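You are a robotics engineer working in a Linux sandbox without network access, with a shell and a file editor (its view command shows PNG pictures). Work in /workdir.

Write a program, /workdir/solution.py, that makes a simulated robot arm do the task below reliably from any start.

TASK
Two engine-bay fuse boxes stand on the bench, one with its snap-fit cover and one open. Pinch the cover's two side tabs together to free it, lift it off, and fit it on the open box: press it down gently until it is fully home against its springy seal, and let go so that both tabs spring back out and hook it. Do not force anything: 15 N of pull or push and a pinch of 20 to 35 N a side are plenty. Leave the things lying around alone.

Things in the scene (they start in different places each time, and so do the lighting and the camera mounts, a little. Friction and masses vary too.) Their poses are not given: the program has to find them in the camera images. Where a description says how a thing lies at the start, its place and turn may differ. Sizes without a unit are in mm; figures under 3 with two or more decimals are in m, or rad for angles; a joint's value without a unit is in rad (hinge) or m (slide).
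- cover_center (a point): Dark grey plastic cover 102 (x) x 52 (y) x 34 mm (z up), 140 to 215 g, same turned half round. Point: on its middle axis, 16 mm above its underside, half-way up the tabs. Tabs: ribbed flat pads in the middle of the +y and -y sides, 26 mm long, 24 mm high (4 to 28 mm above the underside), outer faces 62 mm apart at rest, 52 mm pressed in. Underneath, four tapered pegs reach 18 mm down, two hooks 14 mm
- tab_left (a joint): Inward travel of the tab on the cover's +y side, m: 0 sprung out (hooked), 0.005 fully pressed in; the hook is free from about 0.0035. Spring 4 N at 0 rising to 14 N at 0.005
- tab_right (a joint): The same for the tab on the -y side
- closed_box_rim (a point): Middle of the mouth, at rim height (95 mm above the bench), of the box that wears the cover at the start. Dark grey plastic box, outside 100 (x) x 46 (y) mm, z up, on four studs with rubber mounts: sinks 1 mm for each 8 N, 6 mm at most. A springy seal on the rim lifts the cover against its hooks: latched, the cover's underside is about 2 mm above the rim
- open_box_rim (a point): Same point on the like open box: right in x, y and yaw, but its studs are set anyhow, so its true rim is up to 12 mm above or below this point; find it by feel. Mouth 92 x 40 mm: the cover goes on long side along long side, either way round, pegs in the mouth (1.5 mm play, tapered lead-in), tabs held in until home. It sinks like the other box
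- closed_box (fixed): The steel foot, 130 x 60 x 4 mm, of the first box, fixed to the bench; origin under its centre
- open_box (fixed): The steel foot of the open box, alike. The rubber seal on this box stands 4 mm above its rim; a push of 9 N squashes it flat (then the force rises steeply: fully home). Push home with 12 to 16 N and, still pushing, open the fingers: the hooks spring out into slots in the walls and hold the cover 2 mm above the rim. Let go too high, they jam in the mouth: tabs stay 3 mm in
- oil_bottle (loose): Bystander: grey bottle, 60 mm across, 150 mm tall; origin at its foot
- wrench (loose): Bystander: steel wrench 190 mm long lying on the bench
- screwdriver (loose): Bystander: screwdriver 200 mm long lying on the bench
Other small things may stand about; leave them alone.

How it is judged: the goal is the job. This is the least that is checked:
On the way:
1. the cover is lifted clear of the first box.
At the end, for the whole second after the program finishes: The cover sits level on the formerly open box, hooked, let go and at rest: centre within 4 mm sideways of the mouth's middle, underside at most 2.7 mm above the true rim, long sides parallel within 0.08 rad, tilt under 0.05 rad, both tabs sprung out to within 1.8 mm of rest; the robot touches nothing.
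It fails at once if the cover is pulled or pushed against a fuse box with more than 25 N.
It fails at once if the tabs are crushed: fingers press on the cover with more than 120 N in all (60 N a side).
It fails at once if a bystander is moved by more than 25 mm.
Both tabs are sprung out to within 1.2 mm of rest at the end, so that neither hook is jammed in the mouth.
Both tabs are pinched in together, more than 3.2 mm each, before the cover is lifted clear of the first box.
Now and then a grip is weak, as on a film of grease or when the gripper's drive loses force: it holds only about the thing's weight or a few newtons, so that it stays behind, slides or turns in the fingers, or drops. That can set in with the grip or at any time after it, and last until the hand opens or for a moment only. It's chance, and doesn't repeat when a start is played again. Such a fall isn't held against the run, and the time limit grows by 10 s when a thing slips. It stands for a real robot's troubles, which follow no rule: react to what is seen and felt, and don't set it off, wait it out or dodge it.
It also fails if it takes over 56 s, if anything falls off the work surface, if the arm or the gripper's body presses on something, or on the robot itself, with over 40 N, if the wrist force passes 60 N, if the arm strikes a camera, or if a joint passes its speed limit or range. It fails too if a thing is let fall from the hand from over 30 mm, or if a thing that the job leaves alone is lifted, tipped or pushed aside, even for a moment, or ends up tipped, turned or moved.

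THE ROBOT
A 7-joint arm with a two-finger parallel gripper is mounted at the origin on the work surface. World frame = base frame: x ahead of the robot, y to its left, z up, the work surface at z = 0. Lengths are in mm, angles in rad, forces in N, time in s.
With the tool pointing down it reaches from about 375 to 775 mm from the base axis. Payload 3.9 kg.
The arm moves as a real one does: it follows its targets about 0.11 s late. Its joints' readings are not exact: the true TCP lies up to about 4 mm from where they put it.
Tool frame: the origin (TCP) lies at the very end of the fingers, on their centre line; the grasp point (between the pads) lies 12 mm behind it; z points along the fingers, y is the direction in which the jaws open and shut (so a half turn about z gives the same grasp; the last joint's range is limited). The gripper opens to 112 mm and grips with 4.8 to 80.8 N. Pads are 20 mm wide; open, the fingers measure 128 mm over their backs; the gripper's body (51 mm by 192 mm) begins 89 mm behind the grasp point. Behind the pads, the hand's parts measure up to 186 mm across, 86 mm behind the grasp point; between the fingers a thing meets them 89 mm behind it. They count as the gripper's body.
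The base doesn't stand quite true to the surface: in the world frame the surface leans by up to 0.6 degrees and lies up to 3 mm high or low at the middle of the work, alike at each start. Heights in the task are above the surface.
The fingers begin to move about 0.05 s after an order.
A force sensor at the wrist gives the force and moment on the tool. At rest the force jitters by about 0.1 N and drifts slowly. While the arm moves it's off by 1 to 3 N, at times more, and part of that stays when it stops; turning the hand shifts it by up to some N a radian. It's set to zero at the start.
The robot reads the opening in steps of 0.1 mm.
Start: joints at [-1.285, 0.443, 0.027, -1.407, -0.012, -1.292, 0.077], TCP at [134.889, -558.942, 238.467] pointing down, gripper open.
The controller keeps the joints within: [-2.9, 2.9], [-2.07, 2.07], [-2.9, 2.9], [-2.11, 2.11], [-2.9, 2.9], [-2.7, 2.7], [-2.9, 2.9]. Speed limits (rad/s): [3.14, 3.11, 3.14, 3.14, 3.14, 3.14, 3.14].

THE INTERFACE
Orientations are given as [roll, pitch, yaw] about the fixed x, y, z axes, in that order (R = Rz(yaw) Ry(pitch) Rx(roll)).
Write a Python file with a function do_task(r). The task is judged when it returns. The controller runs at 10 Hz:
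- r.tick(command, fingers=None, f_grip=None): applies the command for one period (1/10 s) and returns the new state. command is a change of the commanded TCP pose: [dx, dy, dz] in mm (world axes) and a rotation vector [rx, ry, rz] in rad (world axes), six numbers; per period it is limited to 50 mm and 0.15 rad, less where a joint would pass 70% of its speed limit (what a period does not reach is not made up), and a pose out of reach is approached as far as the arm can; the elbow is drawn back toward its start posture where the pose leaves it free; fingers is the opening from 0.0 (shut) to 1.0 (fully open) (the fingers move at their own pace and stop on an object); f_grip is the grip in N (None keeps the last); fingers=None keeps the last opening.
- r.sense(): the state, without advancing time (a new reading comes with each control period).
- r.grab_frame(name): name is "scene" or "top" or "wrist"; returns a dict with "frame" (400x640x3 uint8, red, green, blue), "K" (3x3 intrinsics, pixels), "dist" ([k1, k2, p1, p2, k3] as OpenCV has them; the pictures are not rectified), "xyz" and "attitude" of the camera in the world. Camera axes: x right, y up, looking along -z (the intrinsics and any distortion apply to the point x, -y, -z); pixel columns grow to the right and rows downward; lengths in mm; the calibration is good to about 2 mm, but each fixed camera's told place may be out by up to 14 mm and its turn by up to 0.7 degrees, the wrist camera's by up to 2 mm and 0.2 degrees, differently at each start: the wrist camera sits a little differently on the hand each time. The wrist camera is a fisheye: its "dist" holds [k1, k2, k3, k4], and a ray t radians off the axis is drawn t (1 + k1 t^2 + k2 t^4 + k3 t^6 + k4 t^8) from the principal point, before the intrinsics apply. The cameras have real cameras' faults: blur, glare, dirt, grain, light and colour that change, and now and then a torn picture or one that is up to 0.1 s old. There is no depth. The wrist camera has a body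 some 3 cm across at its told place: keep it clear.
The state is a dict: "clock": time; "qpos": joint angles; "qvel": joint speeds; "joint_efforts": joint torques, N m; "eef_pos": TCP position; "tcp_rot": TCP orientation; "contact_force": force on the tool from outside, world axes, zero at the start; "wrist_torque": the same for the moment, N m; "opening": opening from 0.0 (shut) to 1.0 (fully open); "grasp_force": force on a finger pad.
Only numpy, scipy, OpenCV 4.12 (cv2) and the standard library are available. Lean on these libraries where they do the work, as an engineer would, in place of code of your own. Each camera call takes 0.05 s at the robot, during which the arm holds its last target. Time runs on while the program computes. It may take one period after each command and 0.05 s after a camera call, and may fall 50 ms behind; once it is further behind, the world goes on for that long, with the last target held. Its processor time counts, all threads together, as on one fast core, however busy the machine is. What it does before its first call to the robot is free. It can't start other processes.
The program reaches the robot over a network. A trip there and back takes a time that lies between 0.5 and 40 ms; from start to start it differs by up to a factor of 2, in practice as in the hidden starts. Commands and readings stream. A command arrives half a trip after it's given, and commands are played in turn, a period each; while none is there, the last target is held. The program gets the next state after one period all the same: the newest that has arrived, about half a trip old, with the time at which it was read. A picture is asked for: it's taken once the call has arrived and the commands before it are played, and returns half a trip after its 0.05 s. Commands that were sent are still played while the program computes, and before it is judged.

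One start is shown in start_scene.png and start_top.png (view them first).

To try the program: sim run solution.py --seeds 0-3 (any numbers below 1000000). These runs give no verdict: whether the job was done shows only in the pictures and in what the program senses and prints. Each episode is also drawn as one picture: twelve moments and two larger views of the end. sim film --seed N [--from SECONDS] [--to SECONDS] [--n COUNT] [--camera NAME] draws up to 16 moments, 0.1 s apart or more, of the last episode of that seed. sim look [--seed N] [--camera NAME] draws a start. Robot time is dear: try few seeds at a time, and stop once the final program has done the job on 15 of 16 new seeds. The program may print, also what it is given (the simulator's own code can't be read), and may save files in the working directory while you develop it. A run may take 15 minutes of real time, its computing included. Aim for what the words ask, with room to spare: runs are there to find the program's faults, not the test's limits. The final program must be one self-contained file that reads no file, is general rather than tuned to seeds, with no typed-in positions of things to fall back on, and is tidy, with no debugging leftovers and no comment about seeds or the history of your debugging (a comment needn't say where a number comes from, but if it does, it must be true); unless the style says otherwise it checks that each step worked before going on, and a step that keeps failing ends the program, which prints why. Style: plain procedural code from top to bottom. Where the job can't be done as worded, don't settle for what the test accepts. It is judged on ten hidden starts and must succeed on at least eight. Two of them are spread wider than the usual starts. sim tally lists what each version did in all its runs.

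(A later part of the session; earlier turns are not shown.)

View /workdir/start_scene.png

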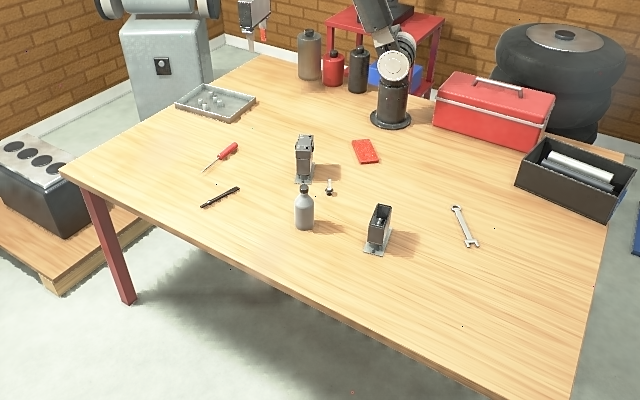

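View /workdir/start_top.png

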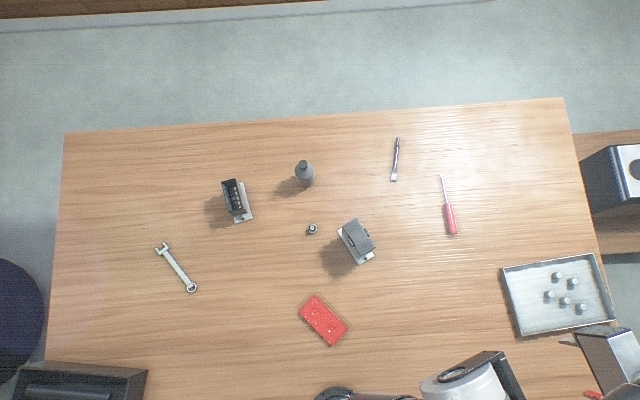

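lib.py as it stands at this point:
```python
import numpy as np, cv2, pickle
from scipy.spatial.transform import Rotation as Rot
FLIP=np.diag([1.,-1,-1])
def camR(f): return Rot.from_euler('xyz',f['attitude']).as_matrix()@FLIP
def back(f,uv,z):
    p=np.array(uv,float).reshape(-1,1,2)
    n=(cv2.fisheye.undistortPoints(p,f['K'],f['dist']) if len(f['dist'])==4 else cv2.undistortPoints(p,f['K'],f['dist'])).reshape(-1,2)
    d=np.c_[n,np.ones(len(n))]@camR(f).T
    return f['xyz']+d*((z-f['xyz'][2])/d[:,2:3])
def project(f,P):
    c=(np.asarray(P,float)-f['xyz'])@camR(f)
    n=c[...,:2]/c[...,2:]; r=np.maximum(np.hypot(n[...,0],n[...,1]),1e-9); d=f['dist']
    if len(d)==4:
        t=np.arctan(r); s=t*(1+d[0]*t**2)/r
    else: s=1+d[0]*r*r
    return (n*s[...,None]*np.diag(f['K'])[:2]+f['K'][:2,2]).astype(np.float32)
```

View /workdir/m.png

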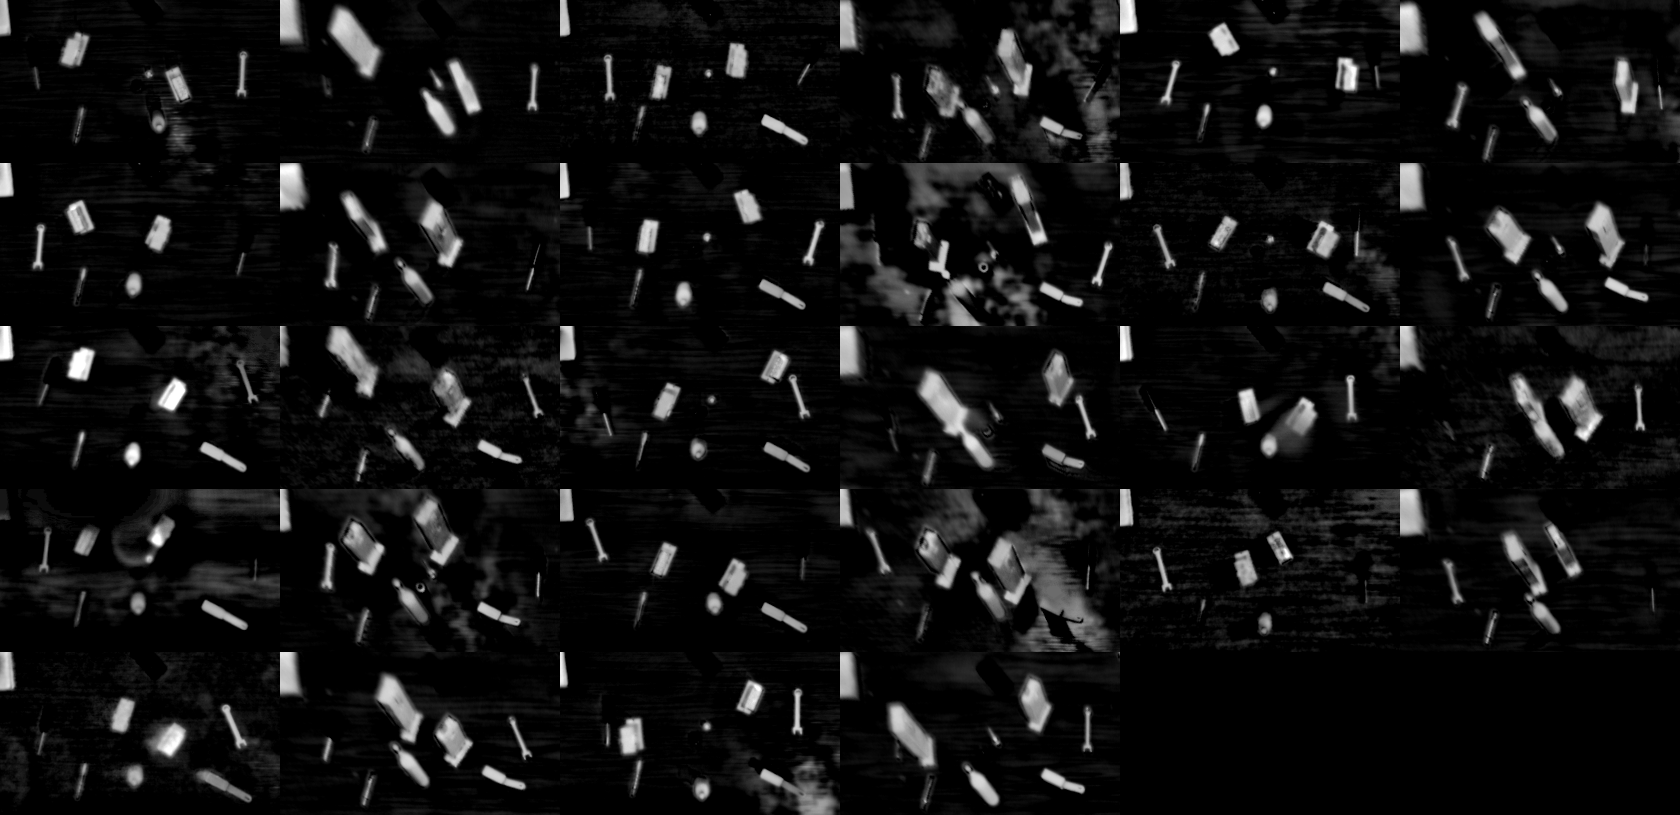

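```bash
cd /workdir; cat >> lib.py <<'E'
def greyness(image):
    im = cv2.GaussianBlur(image, (0, 0), 0.8)
    small = cv2.resize(im, None, fx=.25, fy=.25, interpolation=cv2.INTER_AREA)
    wood = cv2.resize(cv2.medianBlur(small, 21), im.shape[1::-1])
    def warmth(a):
        a=a.astype(np.float32)+10
        return np.log(a[..., 0] / a[..., 2])
    return np.clip((warmth(wood) - warmth(im)) / (np.maximum(warmth(wood), 0) + 0.08), 0, 1)
def rect_kernel(yaw,a,b,S,n,du=0):
    u,v=np.mgrid[-n:n+1,-n:n+1]*S
    p=u*np.cos(yaw)+v*np.sin(yaw)-du;q=-u*np.sin(yaw)+v*np.cos(yaw)
    return (np.clip((a-abs(p))/S+.5,0,1)*np.clip((b-abs(q))/S+.5,0,1)).astype(np.float32)
def candidates(f):
    S=5.
    X,Y=np.mgrid[150:900:S,-620:620:S]
    G=cv2.remap(greyness(f['frame']),project(f,np.dstack([X,Y,0*X+60])),None,cv2.INTER_LINEAR)
    yaws=np.arange(-np.pi/2,np.pi/2,np.pi/18)
    sc=[]
    mean=lambda k: cv2.filter2D(G,-1,k/k.sum())
    for y in yaws:
        ends=np.minimum(*[mean(rect_kernel(y,20,28,S,20,du)) for du in (-40,40)])
        ring=mean(rect_kernel(y,90,60,S,20)-rect_kernel(y,72,42,S,20))
        sc.append(np.minimum(ends,mean(rect_kernel(y,20,28,S,20)))-ring)
    sc=np.array(sc); best=sc.max(0); rad=np.hypot(X,Y); best[(rad<340)|(rad>800)]=-1
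    out=[]
    for _ in range(4):
        i=np.unravel_index(best.argmax(),best.shape)
        yaw=yaws[sc[:,i[0],i[1]].argmax()]
        u,v=np.mgrid[-35:36:5,-12:13:4]
        P=np.dstack([X[i]+u*np.cos(yaw)-v*np.sin(yaw),Y[i]+u*np.sin(yaw)+v*np.cos(yaw),0*u+100])
        shade=np.percentile(cv2.remap(f['frame'][...,1],project(f,P),None,cv2.INTER_LINEAR),30)
        out.append((X[i],Y[i],yaw,best[i],shade))
        best[np.hypot(X-X[i],Y-Y[i])<90]=-1
    return out
E
python3 -c "
from lib import *
import glob,time
for fn in sorted(glob.glob('data/g*.pkl')):
    t=time.time();c=candidates(pickle.load(open(fn,'rb'))['top'])
    print(fn[5:],' | '.join('%4d %4d %5.2f %.2f %3d'%x for x in c),round(time.time()-t,2))
"
```

```text
g295706.pkl  590  150  0.35 0.55  63 |  450 -265 -0.52 0.54  99 |  330 -555  0.17 0.43 175 |  230 -600 -1.57 0.33 159 0.26
g309182.pkl  490  145  0.00 0.64 134 |  580 -155 -0.17 0.59  71 |  335 -560  0.00 0.46 210 |  740  300  1.22 0.38 253 0.26
g312938.pkl  410 -150  0.52 0.73 173 |  545  350  0.00 0.64  81 |  320 -535  0.00 0.55 206 |  225 -565 -1.57 0.42 205 0.28
g313868.pkl  525   75 -0.35 0.68 138 |  460 -245  0.35 0.62  61 |  250 -555  0.17 0.50 182 |  355 -565 -1.57 0.47 160 0.28
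g316561.pkl  540 -210 -0.17 0.71  57 |  420  185  0.35 0.68  98 |  220 -600 -1.57 0.47 254 |  355 -585 -1.40 0.47 254 0.27
g317689.pkl  530 -150 -0.52 0.59  46 |  555  255 -0.35 0.48 131 |  260 -560  0.17 0.43 166 |  365 -575 -1.57 0.41 152 0.28
g320690.pkl  400 -235 -0.35 0.85 147 |  525  130 -0.52 0.82  93 |  355 -575 -1.57 0.62 226 |  250 -550  0.00 0.60 244 0.27
g321139.pkl  410  300 -0.52 0.55  39 |  550 -140 -0.52 0.55 116 |  245 -545  0.35 0.45 255 |  355 -550 -1.40 0.38 255 0.27
g323278.pkl  560  -45  0.17 0.64  70 |  330 -555  0.17 0.53 198 |  595  180  0.00 0.43 146 |  240 -560  0.52 0.39 169 0.27
g323783.pkl  435   75 -0.52 0.42 202 |  465 -220 -0.52 0.38 189 |  740  300  1.22 0.36 234 |  210 -620 -1.57 0.16 242 0.27
g331106.pkl  530 -145 -0.35 0.60  69 |  600  135 -0.35 0.56 127 |  315 -545  0.00 0.40 185 |  220 -575 -1.57 0.32 182 0.27
g336729.pkl  570  -60  0.17 0.55 171 |  485   80  0.52 0.49  81 |  340 -550  0.00 0.45 253 |  250 -555  0.52 0.32 245 0.27
g340772.pkl  500  -70 -0.35 0.65 113 |  605  125 -0.52 0.64 111 |  345 -540  0.00 0.44 188 |  255 -545  0.35 0.38 190 0.28
g345415.pkl  425  200 -0.35 0.64  55 |  585 -270  0.00 0.58 110 |  230 -620 -1.57 0.50 134 |  355 -595 -1.57 0.49 162 0.24
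```

```bash
cd /workdir; cat >> lib.py <<'E'
from scipy.optimize import least_squares
from scipy.ndimage import gaussian_filter1d
def outline(spans):
    """spans: (start, end, outward) -> points, normals"""
    P=[];N=[]
    for a,b,n in spans:
        a,b=np.array(a,float),np.array(b,float)
        k=max(2,int(round(np.linalg.norm(b-a)/5)))
        for t in (np.arange(k)+.5)/k: P.append(a+t*(b-a));N.append(n)
    return np.array(P),np.array(N,float)
def sym(spans):
    out=[]
    for a,b,n in spans:
        for s in ([1,1,1],[-1,1,1],[1,-1,1],[-1,-1,1]):
            out.append(tuple(np.multiply(v,s) for v in (a,b,n)))
    return outline(out)
RIM=sym([((0,23,0),(46,23,0),(0,1,0)),((50,0,0),(50,19,0),(1,0,0))])
COVER=sym([((20,26,15),(46,26,15),(0,1,0)),((51,0,15),(51,21,15),(1,0,0)),((0,31,12),(11,31,12),(0,1,0))])
def woodiness(image):
    im=image.astype(np.float32)
    return cv2.GaussianBlur(2*im[...,0]-im[...,2]*1.0,(0,0),0.7)
def place(pose,P): return P@Rot.from_euler('z',pose[3]).as_matrix().T+pose[:3]
def search(f,model,guess,zs,reach=45,dyaw=0.3):
    W=woodiness(f['frame']); P,N=model; best=(-1,None)
    S=1.5; n=int((reach+56)/S); m=int(56/S)
    u,v=np.mgrid[-n:n+1,-n:n+1]*S
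    for z in zs:
        o=cv2.remap(W,project(f,np.dstack([guess[0]+u,guess[1]+v,0*u+z+P[0,2]])),None,cv2.INTER_LINEAR,borderMode=cv2.BORDER_REPLICATE)
        o=cv2.GaussianBlur(o,(0,0),0.8)
        gx=cv2.Sobel(o,-1,0,1,scale=1/8); gy=cv2.Sobel(o,-1,1,0,scale=1/8)
        k=np.hypot(gx,gy)+0.06*np.median(o); gx/=k;gy/=k
        for yaw in guess[3]+np.arange(-dyaw,dyaw+.01,0.04):
            R=Rot.from_euler('z',yaw).as_matrix(); p=np.rint(P@R.T/S).astype(int)+m; nn=N@R.T
            L=2*(n-m)+1
            acc=sum(gx[a:a+L,b:b+L]*c+gy[a:a+L,b:b+L]*d for (a,b,_),(c,d,_) in zip(p,nn.astype(np.float32)))/len(p)
            i=np.unravel_index(acc.argmax(),acc.shape)
            if acc[i]>best[0]: best=(acc[i],np.array([guess[0]+(i[0]-n+m)*S,guess[1]+(i[1]-n+m)*S,z,yaw]))
    return best
def refine(f,model,pose,dbg=None):
    W=woodiness(f['frame']); P,N=model; T=np.cross(N,[0,0,1.])
    for reach in (3.,1.5):
        s=np.arange(-reach-.25,reach+.3,.25); t=np.linspace(-2,2,5)
        Q=P[:,None,None]+s[None,:,None,None]*N[:,None,None]+t[None,None,:,None]*T[:,None,None]
        uv=project(f,place(pose,Q))
        prof=cv2.remap(W,uv.reshape(len(P),-1,2),None,cv2.INTER_CUBIC).reshape(len(P),len(s),-1).mean(2)
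        g=gaussian_filter1d(prof,1.,axis=1,order=1,mode='nearest')
        k=g[:,1:-1].argmax(1)+1; i=np.arange(len(P))
        a,b,c=g[i,k-1],g[i,k],g[i,k+1]
        off=s[k]+.25*np.clip((a-c)/np.minimum(2*(a-2*b+c),-1e-6),-1,1)
        rays=place(pose,P+off[:,None]*N)-f['xyz']
        def res(q):
            hit=f['xyz']+rays*((q[2]+P[:,2]-f['xyz'][2])/rays[:,2])[:,None]
            return (((hit-q[:3])@Rot.from_euler('z',q[3]).as_matrix()-P)*N).sum(1)
        sol=least_squares(res,pose,loss='cauchy',f_scale=0.35,x_scale=[1,1,4,.02]); pose=sol.x
    if dbg is not None: dbg.append((project(f,rays+f['xyz']),sol.fun))
    return pose,np.mean(abs(sol.fun)<0.6)
def draw(f,pts,res,k=3,box=(0,300,260,440)):
    a=f['frame'][box[0]:box[1],box[2]:box[3],::-1]
    a=cv2.resize((255*(a/255.)**0.7).astype(np.uint8),None,fx=k,fy=k,interpolation=cv2.INTER_CUBIC)
    for p,e in zip(pts,res): cv2.circle(a,(int((p[0]-box[2]+.5)*k),int((p[1]-box[0]+.5)*k)),1,(0,255,0) if abs(e)<.6 else (0,0,255),-1)
    return a
E
cat > t.py <<'E'
from lib import *
import time
np.set_printoptions(precision=3,suppress=True)
o=pickle.load(open('data/ex1.pkl','rb'));ims=[]
for i,f in enumerate(o):
    g=np.array([410,-150,0,.52] if i<4 else [545,350,0,0.])
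    t=time.time()
    a=search(f,COVER,g,[113]);b=search(f,RIM,g,[91,99,107])
    t1=time.time();d=[]
    print(i,a,b);print('   ',refine(f,COVER,a[1],d),refine(f,RIM,b[1],d),t1-t,time.time()-t1)
    p,e=d[int(i>=4)]; M=(COVER,RIM)[i>=4]
    print('    ends',np.median(e[M[1][:,0]!=0]).round(2),'sides',np.median(e[(M[1][:,1]!=0)&(abs(M[0][:,1])<30)]).round(2), e[abs(M[0][:,1])>30].round(1))
    ims.append(draw(f,p,e,3,(50,350,280,440)))
cv2.imwrite('m.png',np.hstack([ims[i] for i in (1,2,5,6)]))
E
python3 t.py
```

View /workdir/m.png

```text
0 (np.float32(0.66910917), array([ 413.  , -160.5 ,  113.  ,    0.54])) (np.float32(0.35111278), array([ 432.5 , -144.  ,   99.  ,    0.46]))
    (array([ 413.466, -160.065,  115.542,    0.535]), np.float64(0.9545454545454546)) (array([ 430.645, -143.476,   98.792,    0.472]), np.float64(0.6153846153846154)) 0.05359935760498047 0.04290890693664551
    ends 0.08 sides -0.11 [-0.4 -0.4  0.9  1.1  0.4  0.2  0.3  0.2]
1 (np.float32(0.72309756), array([ 413.  , -160.5 ,  113.  ,    0.54])) (np.float32(0.37743032), array([ 389.  , -171.  ,   91.  ,    0.54]))
    (array([ 413.833, -160.139,  115.696,    0.536]), np.float64(0.9318181818181818)) (array([ 390.79 , -169.875,   95.253,    0.536]), np.float64(0.75)) 0.046102046966552734 0.017446041107177734
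    ends 0.03 sides -0.13 [0.6 0.6 0.7 0.4 0.1 0.2 0.2 0. ]
2 (np.float32(0.6869932), array([ 414.5 , -160.5 ,  113.  ,    0.54])) (np.float32(0.35926205), array([ 422. , -145.5,  107. ,    0.5]))
    (array([ 414.002, -160.268,  115.26 ,    0.536]), np.float64(0.9318181818181818)) (array([ 421.304, -146.172,  107.152,    0.506]), np.float64(0.5961538461538461)) 0.047650814056396484 0.03186392784118652
    ends 0.06 sides -0.1 [-0.6 -0.2  0.8  0.6  0.   0.   0.1  0.1]
3 (np.float32(0.6726444), array([ 413.  , -160.5 ,  113.  ,    0.54])) (np.float32(0.34752747), array([ 431.  , -144.  ,   91.  ,    0.46]))
    (array([ 413.382, -159.946,  115.521,    0.536]), np.float64(0.8863636363636364)) (array([ 429.456, -143.05 ,   94.856,    0.456]), np.float64(0.46153846153846156)) 0.043563127517700195 0.025850772857666016
    ends 0.08 sides -0.11 [-0.7 -0.7 -0.3  0.7  0.8  0.7  0.3  0.2]
4 (np.float32(0.38145372), array([572. , 333.5, 113. ,  -0.1])) (np.float32(0.7464237), array([560. , 336.5, 107. ,  -0.1]))
    (array([572.433, 332.648, 117.039,  -0.102]), np.float64(0.75)) (array([558.35 , 337.117, 101.403,  -0.112]), np.float64(0.8461538461538461)) 0.04456925392150879 0.028421401977539062
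    ends 0.52 sides -0.12 []
5 (np.float32(0.37933767), array([575. , 333.5, 113. ,  -0.1])) (np.float32(0.76939654), array([560. , 336.5, 107. ,  -0.1]))
    (array([574.951, 332.168, 115.013,  -0.11 ]), np.float64(0.5681818181818182)) (array([557.949, 337.352, 102.53 ,  -0.113]), np.float64(0.8653846153846154)) 0.04660940170288086 0.036284685134887695
    ends 0.34 sides -0.12 []
6 (np.float32(0.4293516), array([572.  , 333.5 , 113.  ,  -0.06])) (np.float32(0.7526932), array([558.5, 336.5,  99. ,  -0.1]))
    (array([569.219, 334.249, 107.502,  -0.061]), np.float64(0.5227272727272727)) (array([559.017, 336.938, 102.975,  -0.113]), np.float64(1.0)) 0.04922628402709961 0.02704906463623047
    ends 0.21 sides -0.16 []
```

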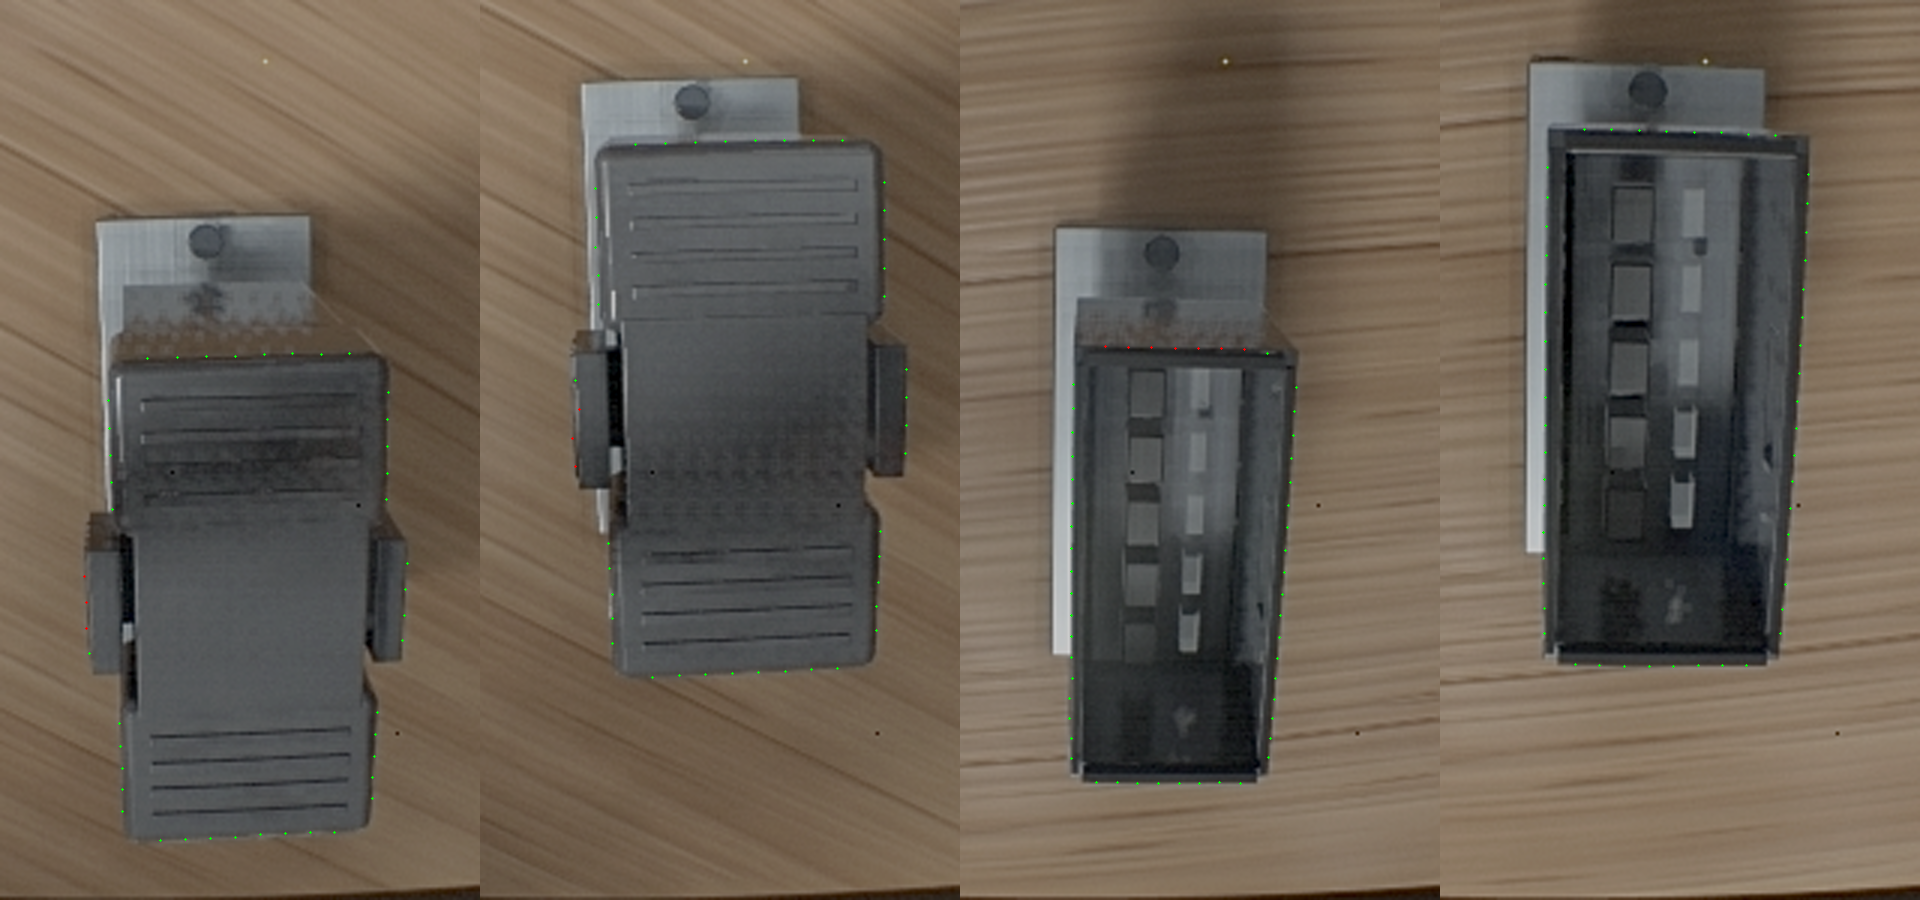

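```bash
cd /workdir; cat > v1_body.py <<'E'
np.set_printoptions(precision=2,suppress=True)
arm={}
def down(yaw): return Rot.from_euler('xyz',[np.pi,0,yaw])
def step(r,dp=(0,0,0),dr=(0,0,0),gap=None,grip=None):
    arm['pos']=arm['pos']+dp; arm['rot']=Rot.from_rotvec(dr)*arm['rot']
    return r.tick(np.r_[dp,dr],None if gap is None else gap/112,grip)
def move(r,pos,yaw,speed=400,gap=None):
    dp=np.array(pos)-arm['pos']; dr=(down(yaw)*arm['rot'].inv()).as_rotvec(); d=np.linalg.norm(dp)
    n=int(np.ceil(10*max(1.5*d/speed,np.sqrt(6*d/900),1.5*np.linalg.norm(dr)/1.2,.2)))
    t=np.linspace(0,1,n+1)
    for k in np.diff(t*t*(3-2*t)): s=step(r,dp*k,dr*k,gap)
    return s
def wait(r,n,**k): return [step(r,**k) for _ in range(n)]
def force(ss): return np.mean([s['contact_force'] for s in ss],0)
def view(r,pose,back):
    move(r,place(np.r_[pose[:2],175,pose[3]],np.array([-back,-13,0])),pose[3]); wait(r,4)
    return r.grab_frame('wrist')
def survey(r,g):
    f=view(r,g,40)
    a=search(f,COVER,g,[113]);b=search(f,RIM,g,[91,99,107]); print('search',a,b)
    M,p=(COVER,a[1]) if a[0]>b[0] else (RIM,b[1])
    p,q=refine(f,M,p); print(p,q)
    f=view(r,p,55)
    for i in range(3):
        p,q=refine(f,M,p); print(p,q,r.sense()['clock'])
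        step(r); f=r.grab_frame('wrist')
    return M is COVER,p
def do_task(r):
    s=r.sense(); arm['pos']=s['eef_pos'].copy(); arm['rot']=Rot.from_euler('xyz',s['tcp_rot'])
    c=sorted(candidates(r.grab_frame('top'))[:2],key=lambda c:c[4])
    found={}
    for x,y,yaw,_,_ in c:
        k,p=survey(r,np.array([x,y,0,yaw])); found[k]=p
    cov,rim=found[True],found[False]
    g=cov[:3]+[0,0,-14]
    move(r,g+[0,0,55],cov[3],gap=80); wait(r,2)
    move(r,g,cov[3],speed=80); wait(r,8)
    ay=place(np.r_[0,0,0,cov[3]],np.array([0,1,0]))
    f0=force(wait(r,3)); r.grab_frame('wrist')
    print('pinch',r.sense()['clock'])
    for gap in (66,60,56,45):
        for i in range(6):
            fy=(r.sense()['contact_force']-f0)@ay
            s=step(r,ay*np.clip(fy*0.05,-.5,.5),gap=gap,grip=30)
    d=Rot.from_euler('z',-cov[3]).apply(s['eef_pos']-cov[:3]); print('d',d); r.grab_frame('wrist')
    print('lift',r.sense()['clock'])
    for i in range(12):
        s=step(r,[0,0,min(.7*(i+1),4)])
        if (s['contact_force']-f0)[2]<-13: print('stuck'); return
    move(r,np.r_[arm['pos'][:2],195],cov[3]); r.grab_frame('wrist')
    t=place(rim,d+[0,0,12])
    move(r,np.r_[t[:2],195],rim[3]); r.grab_frame('wrist')
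    move(r,t+[0,0,26],rim[3]); wait(r,3)
    for i in range(5):
        e=t-r.sense()['eef_pos']; step(r,[.25*e[0],.25*e[1],0])
    f0=force(wait(r,3)); r.grab_frame('wrist')
    print('insert',r.sense()['clock'],t)
    n=0
    for i in range(80):
        s=r.sense(); F=s['contact_force']-f0; h=s['eef_pos'][2]-t[2]
        v=np.clip((14-F[2])*0.06,-.5,1.0) if h<6 or F[2]>3 else 1.2
        step(r,[*np.clip(0.05*F[:2],-.4,.4),-v])
        n=n+1 if F[2]>12.5 else 0
        if n>=4: break
    print('home',r.sense()['clock'],h); r.grab_frame('wrist')
    wait(r,6,gap=80)
    move(r,arm['pos']+[0,0,60],rim[3])
    f=view(r,rim,55); p=search(f,COVER,rim,[rim[2]+14],10,.04); print(p,refine(f,COVER,p[1]),rim)
E
cat > rec.py <<'E'

_inner=do_task
class _Rec:
    def __init__(s,r): s.r=r; s.log=[]; s.frames=[]
    def sense(s): return s.r.sense()
    def tick(s,c,fingers=None,f_grip=None):
        st=s.r.tick(c,fingers,f_grip); s.log.append(dict(st,cmd=np.array(arm['pos']),fingers=fingers)); return st
    def grab_frame(s,n):
        f=s.r.grab_frame(n); s.frames.append(dict(f,name=n,state=s.r.sense())); return f
def do_task(r):
    import pickle,os
    q=_Rec(r)
    try: _inner(q)
    finally:
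        k=len([f for f in os.listdir('data') if f.startswith('r')])
        name='data/r%s_%d.pkl'%(TAG,int(q.frames[0]['xyz'][0]*100))
        pickle.dump((q.log,q.frames),open(name,'wb')); print(name)
E
cat > show.py <<'E'
from lib import *
import sys
log,fr=pickle.load(open(sys.argv[1],'rb')); a,b=float(sys.argv[2]),float(sys.argv[3])
L=[s for s in log if a<=s['clock']<=b]; R=Rot.from_euler('z',-L[0]['tcp_rot'][2]); p0=L[0]['cmd']*[1,1,0]; f0=L[0]['contact_force'];m0=L[0]['wrist_torque']
for s in L: print('%5.2f cmd %6.2f %6.2f %6.2f pos %6.2f %6.2f %6.2f F %5.1f %5.1f %5.1f M %5.2f %5.2f %5.2f gap %5.1f g %4.1f'%(s['clock'],*R.apply(s['cmd']-p0),*R.apply(s['eef_pos']-p0),*R.apply(s['contact_force']-f0),*R.apply(s['wrist_torque']-m0),s['opening']*112,s['grasp_force']))
E
(cat lib.py v1_body.py; echo "TAG='1'"; cat rec.py) > dev.py; sim run dev.py --seeds 1
```

```text
seed 1: ran (28.62 s, 0.26 s of it while the program computed)
  peaks (forces smoothed over 0.04 s; joint_speed as a share of its limit): {'wrist_N': 12.92, 'joint_speed': 0.44}
  printed:
    search (np.float32(0.4161581), array([566. , 332. , 113. ,  -0.1])) (np.float32(0.74017537), array([560. , 336.5, 107. ,  -0.1]))
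    [558.76 336.48 101.59  -0.11] 1.0
    [558.66 336.61 100.92  -0.11] 1.0 5.2083
    [558.78 336.61 101.23  -0.11] 0.9807692307692307 5.375
    [559.   336.55 101.8   -0.11] 1.0 5.55
    search (np.float32(0.6626426), array([ 414.5 , -160.5 ,  113.  ,    0.54])) (np.float32(0.33659178), array([ 402.5 , -177.  ,   91.  ,    0.54]))
    [ 414.22 -160.27  115.12    0.53] 0.8863636363636364
    [ 414.41 -160.15  115.02    0.53] 0.9772727272727273 9.1083
    [ 414.41 -160.14  115.03    0.53] 0.9772727272727273 9.275
    [ 414.41 -160.14  115.02    0.53] 0.9772727272727273 9.45
    pinch 12.7833
    d [  0.18  -0.97 -13.32]
    lift 15.2583
    insert 21.1667 [559.07 335.57 100.49]
    home 24.7667 0.8603559826676133
    (np.float32(0.73996997), array([560.5 , 336.55, 115.8 ,  -0.11])) (array([560.32, 336.52, 118.78,  -0.11]), np.float64(1.0)) [559.   336.55 101.8   -0.11]
    data/r1_31293.pkl
seed 1 drawn, picture: /workdir/pics/film_16_1.png
1 run
```

```bash
cd /workdir; python3 show.py data/r1_31293.pkl 10.8 17; python3 show.py data/r1_31293.pkl 19.8 26.5;  python3 -c "
from lib import *
l,o=pickle.load(open('data/r1_31293.pkl','rb'))
a=[f['frame'][:,170:520,::-1] for f in [o[2]]+o[-7:]]
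cv2.imwrite('m.png',(255*(np.vstack([np.hstack(a[i:i+4]) for i in (0,4)])/255)**.7).astype(np.uint8))"
```

View /workdir/m.png

```text
10.82 cmd   0.00   0.00 145.98 pos   2.32  -2.61 154.28 F   0.0   0.0   0.0 M  0.00  0.00  0.00 gap  80.1 g  0.0
10.92 cmd   0.00   0.00 139.49 pos   1.77  -2.36 148.90 F   0.3  -0.2   0.1 M  0.04  0.01 -0.01 gap  80.1 g  0.0
11.02 cmd   0.00   0.00 132.26 pos   0.79  -1.65 141.84 F  -0.4  -0.3  -0.3 M  0.04  0.02 -0.00 gap  80.1 g  0.0
11.12 cmd   0.00   0.00 124.78 pos   0.23  -1.36 134.36 F  -0.2  -0.6  -0.3 M  0.01  0.03 -0.01 gap  80.1 g  0.0
11.22 cmd   0.00   0.00 117.55 pos   0.35  -0.65 126.65 F  -0.0  -0.0  -0.4 M  0.03  0.02 -0.01 gap  80.1 g  0.0
11.32 cmd   0.00   0.00 111.06 pos   0.39  -0.24 119.26 F   0.4   0.7  -0.4 M  0.03  0.00 -0.00 gap  80.1 g  0.0
11.42 cmd   0.00   0.00 105.82 pos   0.42   0.04 112.63 F   0.3  -0.3  -1.2 M  0.02  0.02 -0.02 gap  80.1 g  0.0
11.52 cmd   0.00   0.00 102.30 pos   0.47   0.24 107.20 F  -0.2  -0.8  -0.9 M  0.03  0.01 -0.01 gap  80.1 g  0.0
11.62 cmd   0.00   0.00 101.02 pos   0.52   0.33 103.48 F  -0.6  -0.2  -1.0 M  0.04  0.02 -0.01 gap  80.1 g  0.0
11.72 cmd   0.00   0.00 101.02 pos   0.56   0.39 101.82 F  -0.3  -0.7  -0.8 M  0.02  0.02 -0.00 gap  80.1 g  0.0
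11.82 cmd   0.00   0.00 101.02 pos   0.73   0.34 101.62 F  -0.2  -0.4  -0.7 M  0.03  0.01 -0.01 gap  80.1 g  0.0
11.92 cmd   0.00   0.00 101.02 pos   0.76   0.34 101.62 F  -0.3  -0.3  -0.7 M  0.03  0.03  0.00 gap  80.1 g  0.0
12.02 cmd   0.00   0.00 101.02 pos   0.67   0.33 101.58 F  -0.2  -0.6  -0.7 M  0.04  0.03 -0.01 gap  80.1 g  0.0
12.12 cmd   0.00   0.00 101.02 pos   0.48   0.19 101.57 F  -0.2  -0.4  -0.6 M  0.04  0.03  0.00 gap  80.1 g  0.0
12.22 cmd   0.00   0.00 101.02 pos   0.49   0.18 101.58 F  -0.1  -0.5  -0.6 M  0.02  0.03 -0.00 gap  80.1 g  0.0
12.32 cmd   0.00   0.00 101.02 pos   0.52   0.17 101.60 F  -0.2  -0.4  -0.6 M  0.04  0.01 -0.01 gap  80.1 g  0.0
12.42 cmd   0.00   0.00 101.02 pos   0.37   0.11 101.61 F  -0.4  -0.5  -0.3 M  0.05  0.02 -0.01 gap  80.1 g  0.0
12.52 cmd   0.00   0.00 101.02 pos  -0.20  -0.22 101.66 F  -0.3  -0.2  -0.1 M  0.03  0.02  0.00 gap  80.1 g  0.0
12.62 cmd   0.00   0.00 101.02 pos  -0.45  -0.35 101.70 F  -0.1  -0.4  -0.3 M  0.03  0.03  0.01 gap  80.1 g  0.0
12.72 cmd   0.00   0.00 101.02 pos  -0.61  -0.40 101.70 F  -0.3  -0.3  -0.2 M  0.04  0.03 -0.01 gap  80.1 g  0.0
12.88 cmd   0.00   0.00 101.02 pos  -0.80  -0.50 101.70 F  -0.2  -0.3  -0.1 M  0.05  0.03  0.00 gap  78.6 g  0.0
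12.98 cmd   0.00   0.00 101.02 pos  -1.00  -0.48 101.36 F  -0.1  -0.5  -0.4 M  0.00  0.00 -0.01 gap  69.2 g  0.0
13.08 cmd  -0.00  -0.01 101.02 pos  -1.09  -0.47 101.23 F  -0.2  -0.2  -0.4 M  0.02  0.03 -0.01 gap  66.4 g  0.0
13.18 cmd  -0.00  -0.01 101.02 pos  -1.17  -0.51 101.26 F  -0.1  -0.3  -0.4 M  0.03  0.02 -0.00 gap  66.0 g  0.0
13.28 cmd  -0.00  -0.01 101.02 pos  -1.26  -0.55 101.25 F  -0.1  -0.3  -0.4 M  0.04  0.02 -0.01 gap  66.0 g  0.0
13.38 cmd  -0.00  -0.01 101.02 pos  -1.34  -0.58 101.26 F  -0.1  -0.2  -0.4 M  0.02  0.01 -0.01 gap  66.0 g  0.0
13.48 cmd  -0.00  -0.00 101.02 pos  -1.36  -0.58 101.27 F  -0.4  -0.4  -0.4 M  0.02  0.03 -0.00 gap  64.5 g  0.0
13.58 cmd  -0.00  -0.01 101.02 pos  -1.26  -0.56 101.30 F  -1.0  -1.8   0.1 M -0.28  0.17 -0.02 gap  60.6 g  5.6
13.68 cmd  -0.00  -0.09 101.02 pos  -1.10  -0.44 101.33 F  -1.6  -2.3  -0.0 M -0.37  0.36 -0.03 gap  60.2 g  6.1
13.78 cmd  -0.00  -0.19 101.02 pos  -1.06  -0.40 101.34 F  -2.0  -2.5  -0.1 M -0.44  0.45 -0.05 gap  60.1 g  6.0
13.88 cmd  -0.00  -0.30 101.02 pos  -1.03  -0.31 101.32 F  -2.2  -2.7  -0.1 M -0.49  0.50 -0.05 gap  60.1 g  6.0
13.98 cmd  -0.00  -0.42 101.02 pos  -1.02  -0.35 101.36 F  -2.6  -2.1  -0.4 M -0.39  0.59 -0.05 gap  60.1 g  5.9
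14.08 cmd  -0.00  -0.51 101.02 pos  -0.76  -0.58 101.51 F  -2.5  -1.5  -1.3 M -0.20  0.61 -0.02 gap  58.8 g  7.6
14.18 cmd  -0.00  -0.57 101.02 pos  -0.30  -0.57 101.65 F  -2.7  -0.6  -1.0 M -0.03  0.67 -0.00 gap  56.5 g  9.7
14.28 cmd  -0.00  -0.59 101.02 pos  -0.14  -0.66 101.67 F  -3.0  -0.0  -1.0 M  0.05  0.73  0.00 gap  56.2 g  9.9
14.38 cmd  -0.00  -0.58 101.02 pos   0.01  -0.80 101.49 F  -3.2   0.1   0.1 M  0.13  0.73 -0.01 gap  56.2 g  9.8
14.48 cmd  -0.00  -0.56 101.02 pos   0.08  -0.83 101.48 F  -3.2   0.4  -0.1 M  0.13  0.72  0.00 gap  56.2 g  9.8
14.58 cmd  -0.00  -0.52 101.02 pos   0.13  -0.87 101.50 F  -2.9   0.5  -0.2 M  0.13  0.69 -0.00 gap  56.2 g  9.7
14.68 cmd  -0.00  -0.49 101.02 pos   0.03  -1.00 101.60 F  -2.3   0.8   1.8 M  0.28  0.53 -0.00 gap  54.8 g 11.0
14.78 cmd  -0.00  -0.43 101.02 pos   0.21  -0.98 101.69 F  -2.3   0.2   2.0 M  0.17  0.55  0.01 gap  51.5 g 30.0
14.88 cmd  -0.00  -0.41 101.02 pos   0.18  -1.00 101.70 F  -2.0   0.2   1.8 M  0.17  0.50  0.01 gap  51.5 g 30.0
14.98 cmd  -0.00  -0.39 101.02 pos   0.15  -1.00 101.71 F  -2.0   0.3   1.8 M  0.16  0.49  0.00 gap  51.5 g 30.0
15.08 cmd  -0.00  -0.36 101.02 pos   0.14  -0.99 101.70 F  -2.1   0.1   1.8 M  0.16  0.49 -0.00 gap  51.5 g 30.0
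15.18 cmd  -0.00  -0.34 101.02 pos   0.18  -0.97 101.71 F  -2.0   0.1   1.7 M  0.15  0.49  0.01 gap  51.5 g 30.0
15.36 cmd  -0.00  -0.34 101.72 pos   0.15  -0.91 101.73 F  -1.6  -0.5   1.8 M  0.04  0.39  0.01 gap  51.5 g 30.0
15.46 cmd  -0.00  -0.34 103.12 pos  -0.03  -0.75 101.74 F  -0.6  -1.8   1.8 M -0.31  0.11 -0.00 gap  51.5 g 30.0
15.56 cmd  -0.00  -0.34 105.22 pos  -0.09  -0.67 102.20 F  -0.1  -2.1   1.0 M -0.36 -0.03 -0.01 gap  51.5 g 30.0
15.66 cmd  -0.00  -0.34 108.02 pos  -0.36   0.08 103.01 F   0.2  -1.0  -1.0 M -0.21 -0.12 -0.01 gap  51.4 g 30.0
15.76 cmd  -0.00  -0.34 111.52 pos  -0.48   0.35 105.79 F   0.0  -1.8  -3.4 M -0.43  0.03 -0.04 gap  51.4 g 30.0
15.86 cmd  -0.00  -0.34 115.52 pos  -0.41   0.49 110.05 F  -0.6  -0.3  -2.4 M  0.01  0.03 -0.00 gap  51.4 g 30.0
15.96 cmd  -0.00  -0.34 119.52 pos  -0.05   0.78 114.60 F  -0.3  -0.4  -1.9 M  0.04  0.02 -0.01 gap  51.4 g 30.0
16.06 cmd  -0.00  -0.34 123.52 pos   0.31   0.45 119.14 F  -0.6  -0.7  -2.8 M  0.02  0.02 -0.01 gap  51.4 g 30.0
16.16 cmd  -0.00  -0.34 127.52 pos   0.12  -0.02 123.45 F  -0.1   0.0  -2.2 M  0.03  0.03  0.00 gap  51.4 g 30.0
16.26 cmd  -0.00  -0.34 131.52 pos   0.02  -0.25 127.53 F   0.0  -0.2  -2.1 M  0.02  0.02 -0.01 gap  51.4 g 30.0
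16.36 cmd  -0.00  -0.34 135.52 pos  -0.05  -0.41 131.62 F  -0.3  -0.2  -2.3 M  0.03  0.02 -0.01 gap  51.4 g 30.0
16.46 cmd  -0.00  -0.34 139.52 pos  -0.12  -0.51 135.62 F  -0.2  -0.3  -2.5 M  0.03  0.02 -0.01 gap  51.4 g 30.0
16.56 cmd  -0.00  -0.34 142.60 pos  -0.11  -0.58 139.56 F  -0.2  -0.3  -2.6 M  0.03  0.03  0.00 gap  51.4 g 30.0
16.66 cmd  -0.00  -0.34 150.52 pos  -0.19  -0.49 143.24 F  -0.5  -0.4  -2.8 M  0.01  0.02 -0.01 gap  51.4 g 30.0
16.76 cmd  -0.00  -0.34 161.36 pos  -0.43  -0.30 149.96 F  -0.3  -0.1  -2.6 M  0.04  0.04 -0.02 gap  51.4 g 30.0
16.86 cmd  -0.00  -0.34 173.16 pos  -0.29  -0.52 160.40 F   0.2  -0.6  -3.1 M  0.03  0.03  0.00 gap  51.4 g 30.0
16.96 cmd  -0.00  -0.34 184.00 pos  -0.03  -0.74 172.26 F   0.1  -0.6  -1.1 M  0.02  0.03 -0.01 gap  51.4 g 30.0
19.89 cmd   0.00   0.00 130.28 pos  -0.25   0.33 142.90 F   0.0   0.0   0.0 M  0.00  0.00  0.00 gap  51.4 g 30.0
19.99 cmd   0.00   0.00 126.49 pos  -0.03  -0.53 132.44 F  -0.2  -0.8  -0.6 M  0.01 -0.01 -0.00 gap  51.4 g 30.0
20.09 cmd   0.00   0.00 126.49 pos   0.17  -0.93 127.44 F  -0.2  -0.4  -0.6 M  0.02 -0.01  0.01 gap  51.4 g 30.0
20.19 cmd   0.00   0.00 126.49 pos   0.18  -0.54 126.85 F  -0.1  -0.3   0.3 M  0.03 -0.01  0.01 gap  51.4 g 30.0
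20.29 cmd   0.00   0.00 126.49 pos   0.14  -0.45 126.82 F   0.0  -0.4   0.2 M  0.01 -0.01 -0.01 gap  51.4 g 30.0
20.39 cmd  -0.04   0.11 126.49 pos   0.09  -0.48 126.82 F   0.1  -0.6   0.3 M  0.01 -0.01 -0.00 gap  51.4 g 30.0
20.49 cmd  -0.06   0.23 126.49 pos  -0.01  -0.40 126.88 F   0.1  -0.5   0.2 M -0.01 -0.02 -0.02 gap  51.4 g 30.0
20.59 cmd  -0.05   0.33 126.49 pos  -0.11  -0.32 126.87 F   0.1  -0.7   0.3 M  0.00 -0.00 -0.00 gap  51.4 g 30.0
20.69 cmd  -0.03   0.41 126.49 pos  -0.22  -0.28 126.88 F   0.1  -0.7   0.3 M  0.01  0.00  0.01 gap  51.4 g 30.0
20.79 cmd   0.03   0.48 126.49 pos  -0.31  -0.21 126.88 F   0.0  -0.5   0.4 M  0.00  0.00  0.01 gap  51.4 g 30.0
20.89 cmd   0.03   0.48 126.49 pos  -0.35  -0.21 126.88 F  -0.0  -0.7   0.2 M -0.01 -0.00 -0.01 gap  51.4 g 30.0
20.99 cmd   0.03   0.48 126.49 pos  -0.36  -0.24 126.89 F   0.1  -0.7   0.2 M  0.01 -0.00 -0.02 gap  51.4 g 30.0
21.09 cmd   0.03   0.48 126.49 pos  -0.41  -0.28 126.89 F   0.1  -0.7   0.3 M  0.01  0.00  0.00 gap  51.4 g 30.0
21.27 cmd   0.03   0.49 125.29 pos  -0.41  -0.32 126.92 F   0.2  -0.7   0.2 M  0.01 -0.02 -0.01 gap  51.4 g 30.0
21.37 cmd   0.04   0.48 124.09 pos  -0.50  -0.40 126.23 F  -0.1  -1.1   0.3 M -0.02  0.03  0.01 gap  51.4 g 30.0
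21.47 cmd   0.03   0.46 122.89 pos   0.09   0.12 125.19 F   0.1  -0.7   0.3 M  0.01 -0.01 -0.01 gap  51.4 g 30.0
21.57 cmd   0.03   0.46 121.69 pos   0.62   0.58 124.25 F  -0.0  -0.8   0.5 M  0.01 -0.02  0.00 gap  51.4 g 30.0
21.67 cmd   0.02   0.45 120.49 pos   1.18   1.04 123.54 F   0.0  -0.6   0.6 M -0.00 -0.01  0.00 gap  51.4 g 30.0
21.77 cmd   0.02   0.46 119.29 pos   1.24   1.06 122.36 F   0.2  -0.6   0.6 M -0.01 -0.01  0.01 gap  51.4 g 30.0
21.87 cmd   0.02   0.46 118.09 pos   0.66   0.64 120.67 F  -0.1  -0.8   0.6 M -0.00 -0.01  0.00 gap  51.4 g 30.0
21.97 cmd   0.02   0.45 116.89 pos   0.43   0.39 119.24 F  -0.2  -0.6   0.2 M  0.01 -0.00  0.00 gap  51.4 g 30.0
22.07 cmd   0.01   0.45 115.69 pos   0.31   0.26 117.89 F   0.5  -0.5   0.3 M -0.01 -0.00 -0.00 gap  51.4 g 30.0
22.17 cmd   0.03   0.46 114.49 pos   0.19   0.20 116.62 F   0.2  -0.3   0.3 M  0.00 -0.00 -0.01 gap  51.4 g 30.0
22.27 cmd   0.03   0.48 113.29 pos   0.14   0.20 115.37 F   0.5  -0.5   0.3 M  0.00 -0.03  0.01 gap  51.4 g 30.0
22.37 cmd   0.06   0.48 112.09 pos   0.14   0.14 114.13 F  -0.1  -0.5   0.4 M -0.00 -0.03  0.00 gap  51.4 g 30.0
22.47 cmd   0.05   0.49 110.89 pos   0.12   0.14 112.91 F   0.1  -0.6   0.6 M  0.02 -0.03 -0.00 gap  51.4 g 30.0
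22.57 cmd   0.05   0.49 109.69 pos   0.13   0.15 111.71 F   0.2  -0.4   0.4 M  0.00 -0.00  0.01 gap  51.4 g 30.0
22.67 cmd   0.05   0.51 108.49 pos   0.13   0.17 110.53 F   0.1  -0.7   0.6 M  0.00 -0.01  0.01 gap  51.4 g 30.0
22.77 cmd   0.05   0.51 107.29 pos   0.14   0.11 109.32 F   0.0  -0.5   0.7 M -0.01 -0.00 -0.01 gap  51.4 g 30.0
22.87 cmd   0.05   0.52 106.09 pos   0.08   0.15 108.08 F   0.3  -0.5   0.5 M  0.00 -0.00  0.01 gap  51.4 g 30.0
22.97 cmd   0.06   0.53 104.89 pos   0.15   0.17 106.97 F   0.1  -0.4   1.8 M -0.05 -0.02 -0.01 gap  51.4 g 30.0
23.07 cmd   0.06   0.54 103.69 pos   0.24   0.16 106.04 F  -0.5  -0.4   3.2 M -0.08  0.08  0.00 gap  51.5 g 30.0
23.17 cmd   0.03   0.55 103.03 pos   0.27   0.14 105.01 F  -0.6  -0.9   4.7 M -0.10  0.15  0.00 gap  51.5 g 30.0
23.27 cmd  -0.00   0.54 102.45 pos   0.29   0.16 104.31 F  -1.0  -0.8   5.7 M -0.13  0.19  0.00 gap  51.5 g 30.0
23.37 cmd  -0.05   0.54 101.94 pos   0.29   0.15 103.70 F  -1.1  -1.1   6.7 M -0.14  0.22  0.01 gap  51.5 g 30.0
23.47 cmd  -0.11   0.52 101.49 pos   0.29   0.18 103.20 F  -0.8  -1.2   7.5 M -0.19  0.16 -0.01 gap  51.5 g 30.0
23.57 cmd  -0.16   0.49 101.09 pos   0.29   0.17 102.80 F  -1.0  -1.1   8.0 M -0.20  0.18  0.02 gap  51.5 g 30.0
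23.67 cmd  -0.21   0.47 100.72 pos   0.26   0.18 102.45 F  -1.0  -1.3   8.6 M -0.21  0.17 -0.00 gap  51.5 g 30.0
23.77 cmd  -0.26   0.44 100.38 pos   0.27   0.19 102.20 F  -0.8  -1.2   9.0 M -0.21  0.17 -0.00 gap  51.5 g 30.0
23.87 cmd  -0.31   0.41 100.07 pos   0.29   0.16 101.99 F  -1.1  -1.2  10.1 M -0.23  0.20 -0.01 gap  51.5 g 30.0
23.97 cmd  -0.36   0.39  99.82 pos   0.34   0.12 101.86 F  -1.1  -1.1  11.1 M -0.26  0.24  0.00 gap  51.5 g 30.0
24.07 cmd  -0.42   0.37  99.63 pos   0.33   0.15 101.73 F  -1.2  -1.3  11.6 M -0.28  0.26 -0.00 gap  51.5 g 30.0
24.17 cmd  -0.48   0.34  99.47 pos   0.31   0.14 101.66 F  -1.3  -1.3  12.1 M -0.29  0.28  0.02 gap  51.5 g 30.0
24.27 cmd  -0.55   0.31  99.35 pos   0.32   0.16 101.60 F  -1.3  -1.4  12.7 M -0.29  0.28  0.00 gap  51.5 g 30.0
24.37 cmd  -0.62   0.27  99.26 pos   0.31   0.16 101.55 F  -1.2  -1.3  13.2 M -0.28  0.27  0.00 gap  51.5 g 30.0
24.47 cmd  -0.69   0.24  99.19 pos   0.31   0.10 101.44 F  -1.3  -1.3  13.7 M -0.30  0.27  0.01 gap  51.5 g 30.0
24.57 cmd  -0.76   0.21  99.16 pos   0.30   0.12 101.41 F  -1.3  -1.3  14.0 M -0.29  0.26  0.00 gap  51.5 g 30.0
24.67 cmd  -0.83   0.18  99.14 pos   0.29   0.10 101.35 F  -1.2  -1.2  14.3 M -0.28  0.25 -0.00 gap  51.5 g 30.0
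24.77 cmd  -0.89   0.15  99.15 pos   0.26   0.11 101.30 F  -1.0  -1.2  14.6 M -0.28  0.23  0.01 gap  51.5 g 30.0
24.93 cmd  -0.89   0.15  99.15 pos   0.25   0.17 101.21 F  -0.9  -0.6  13.9 M -0.17  0.20 -0.01 gap  53.2 g 12.8
25.03 cmd  -0.89   0.15  99.15 pos   0.16   0.21 101.03 F   0.8  -0.2   1.9 M  0.04 -0.06 -0.02 gap  63.2 g  0.0
25.13 cmd  -0.89   0.15  99.15 pos  -0.82  -0.17  99.57 F   0.2  -0.2   1.7 M -0.01 -0.01  0.00 gap  75.2 g  0.0
25.23 cmd  -0.89   0.15  99.15 pos  -0.92  -0.34  99.17 F   0.2  -0.4   2.0 M -0.01 -0.01  0.00 gap  79.4 g  0.0
25.33 cmd  -0.89   0.15  99.15 pos  -0.93  -0.31  99.16 F   0.2  -0.3   2.1 M  0.02 -0.01  0.00 gap  79.9 g  0.0
25.43 cmd  -0.89   0.15  99.15 pos  -0.97  -0.33  99.13 F   0.2  -0.4   2.2 M  0.02 -0.02  0.00 gap  79.9 g  0.0
25.53 cmd  -0.89   0.15 102.47 pos  -0.95  -0.28  99.15 F   0.3  -0.3   2.0 M  0.00 -0.02  0.00 gap  80.1 g  0.0
25.63 cmd  -0.89   0.15 111.05 pos  -1.74  -1.04  99.16 F   0.4  -0.6   1.6 M  0.04 -0.04  0.01 gap  80.1 g  0.0
25.73 cmd  -0.89   0.15 122.77 pos  -3.32  -2.78 103.52 F   0.3  -1.2   0.2 M -0.01  0.00 -0.00 gap  80.1 g  0.0
25.83 cmd  -0.89   0.15 135.53 pos  -2.04  -2.24 116.53 F   0.7  -0.3   2.2 M  0.01 -0.01  0.00 gap  80.1 g  0.0
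25.93 cmd  -0.89   0.15 147.26 pos  -0.79  -1.84 131.99 F   0.4  -0.3   2.3 M  0.02 -0.02  0.00 gap  80.1 g  0.0
26.03 cmd  -0.89   0.15 155.83 pos  -0.67  -0.81 145.59 F   0.5  -0.9   2.5 M -0.01 -0.01 -0.01 gap  80.1 g  0.0
26.13 cmd  -0.89   0.15 159.15 pos  -1.35   0.74 155.16 F  -0.3  -0.8   2.2 M  0.02  0.01 -0.00 gap  80.1 g  0.0
26.23 cmd  -3.90  -0.52 160.03 pos  -1.89   1.25 159.49 F   0.5  -0.3   1.8 M  0.02 -0.02 -0.00 gap  80.1 g  0.0
26.33 cmd -11.66  -2.24 162.29 pos  -2.75   1.15 162.07 F   1.3   0.6   2.1 M  0.10 -0.09  0.01 gap  80.1 g  0.0
26.43 cmd -22.27  -4.60 165.39 pos -10.18  -2.49 163.24 F   0.6  -1.3   1.0 M -0.06 -0.07 -0.02 gap  80.1 g  0.0
```

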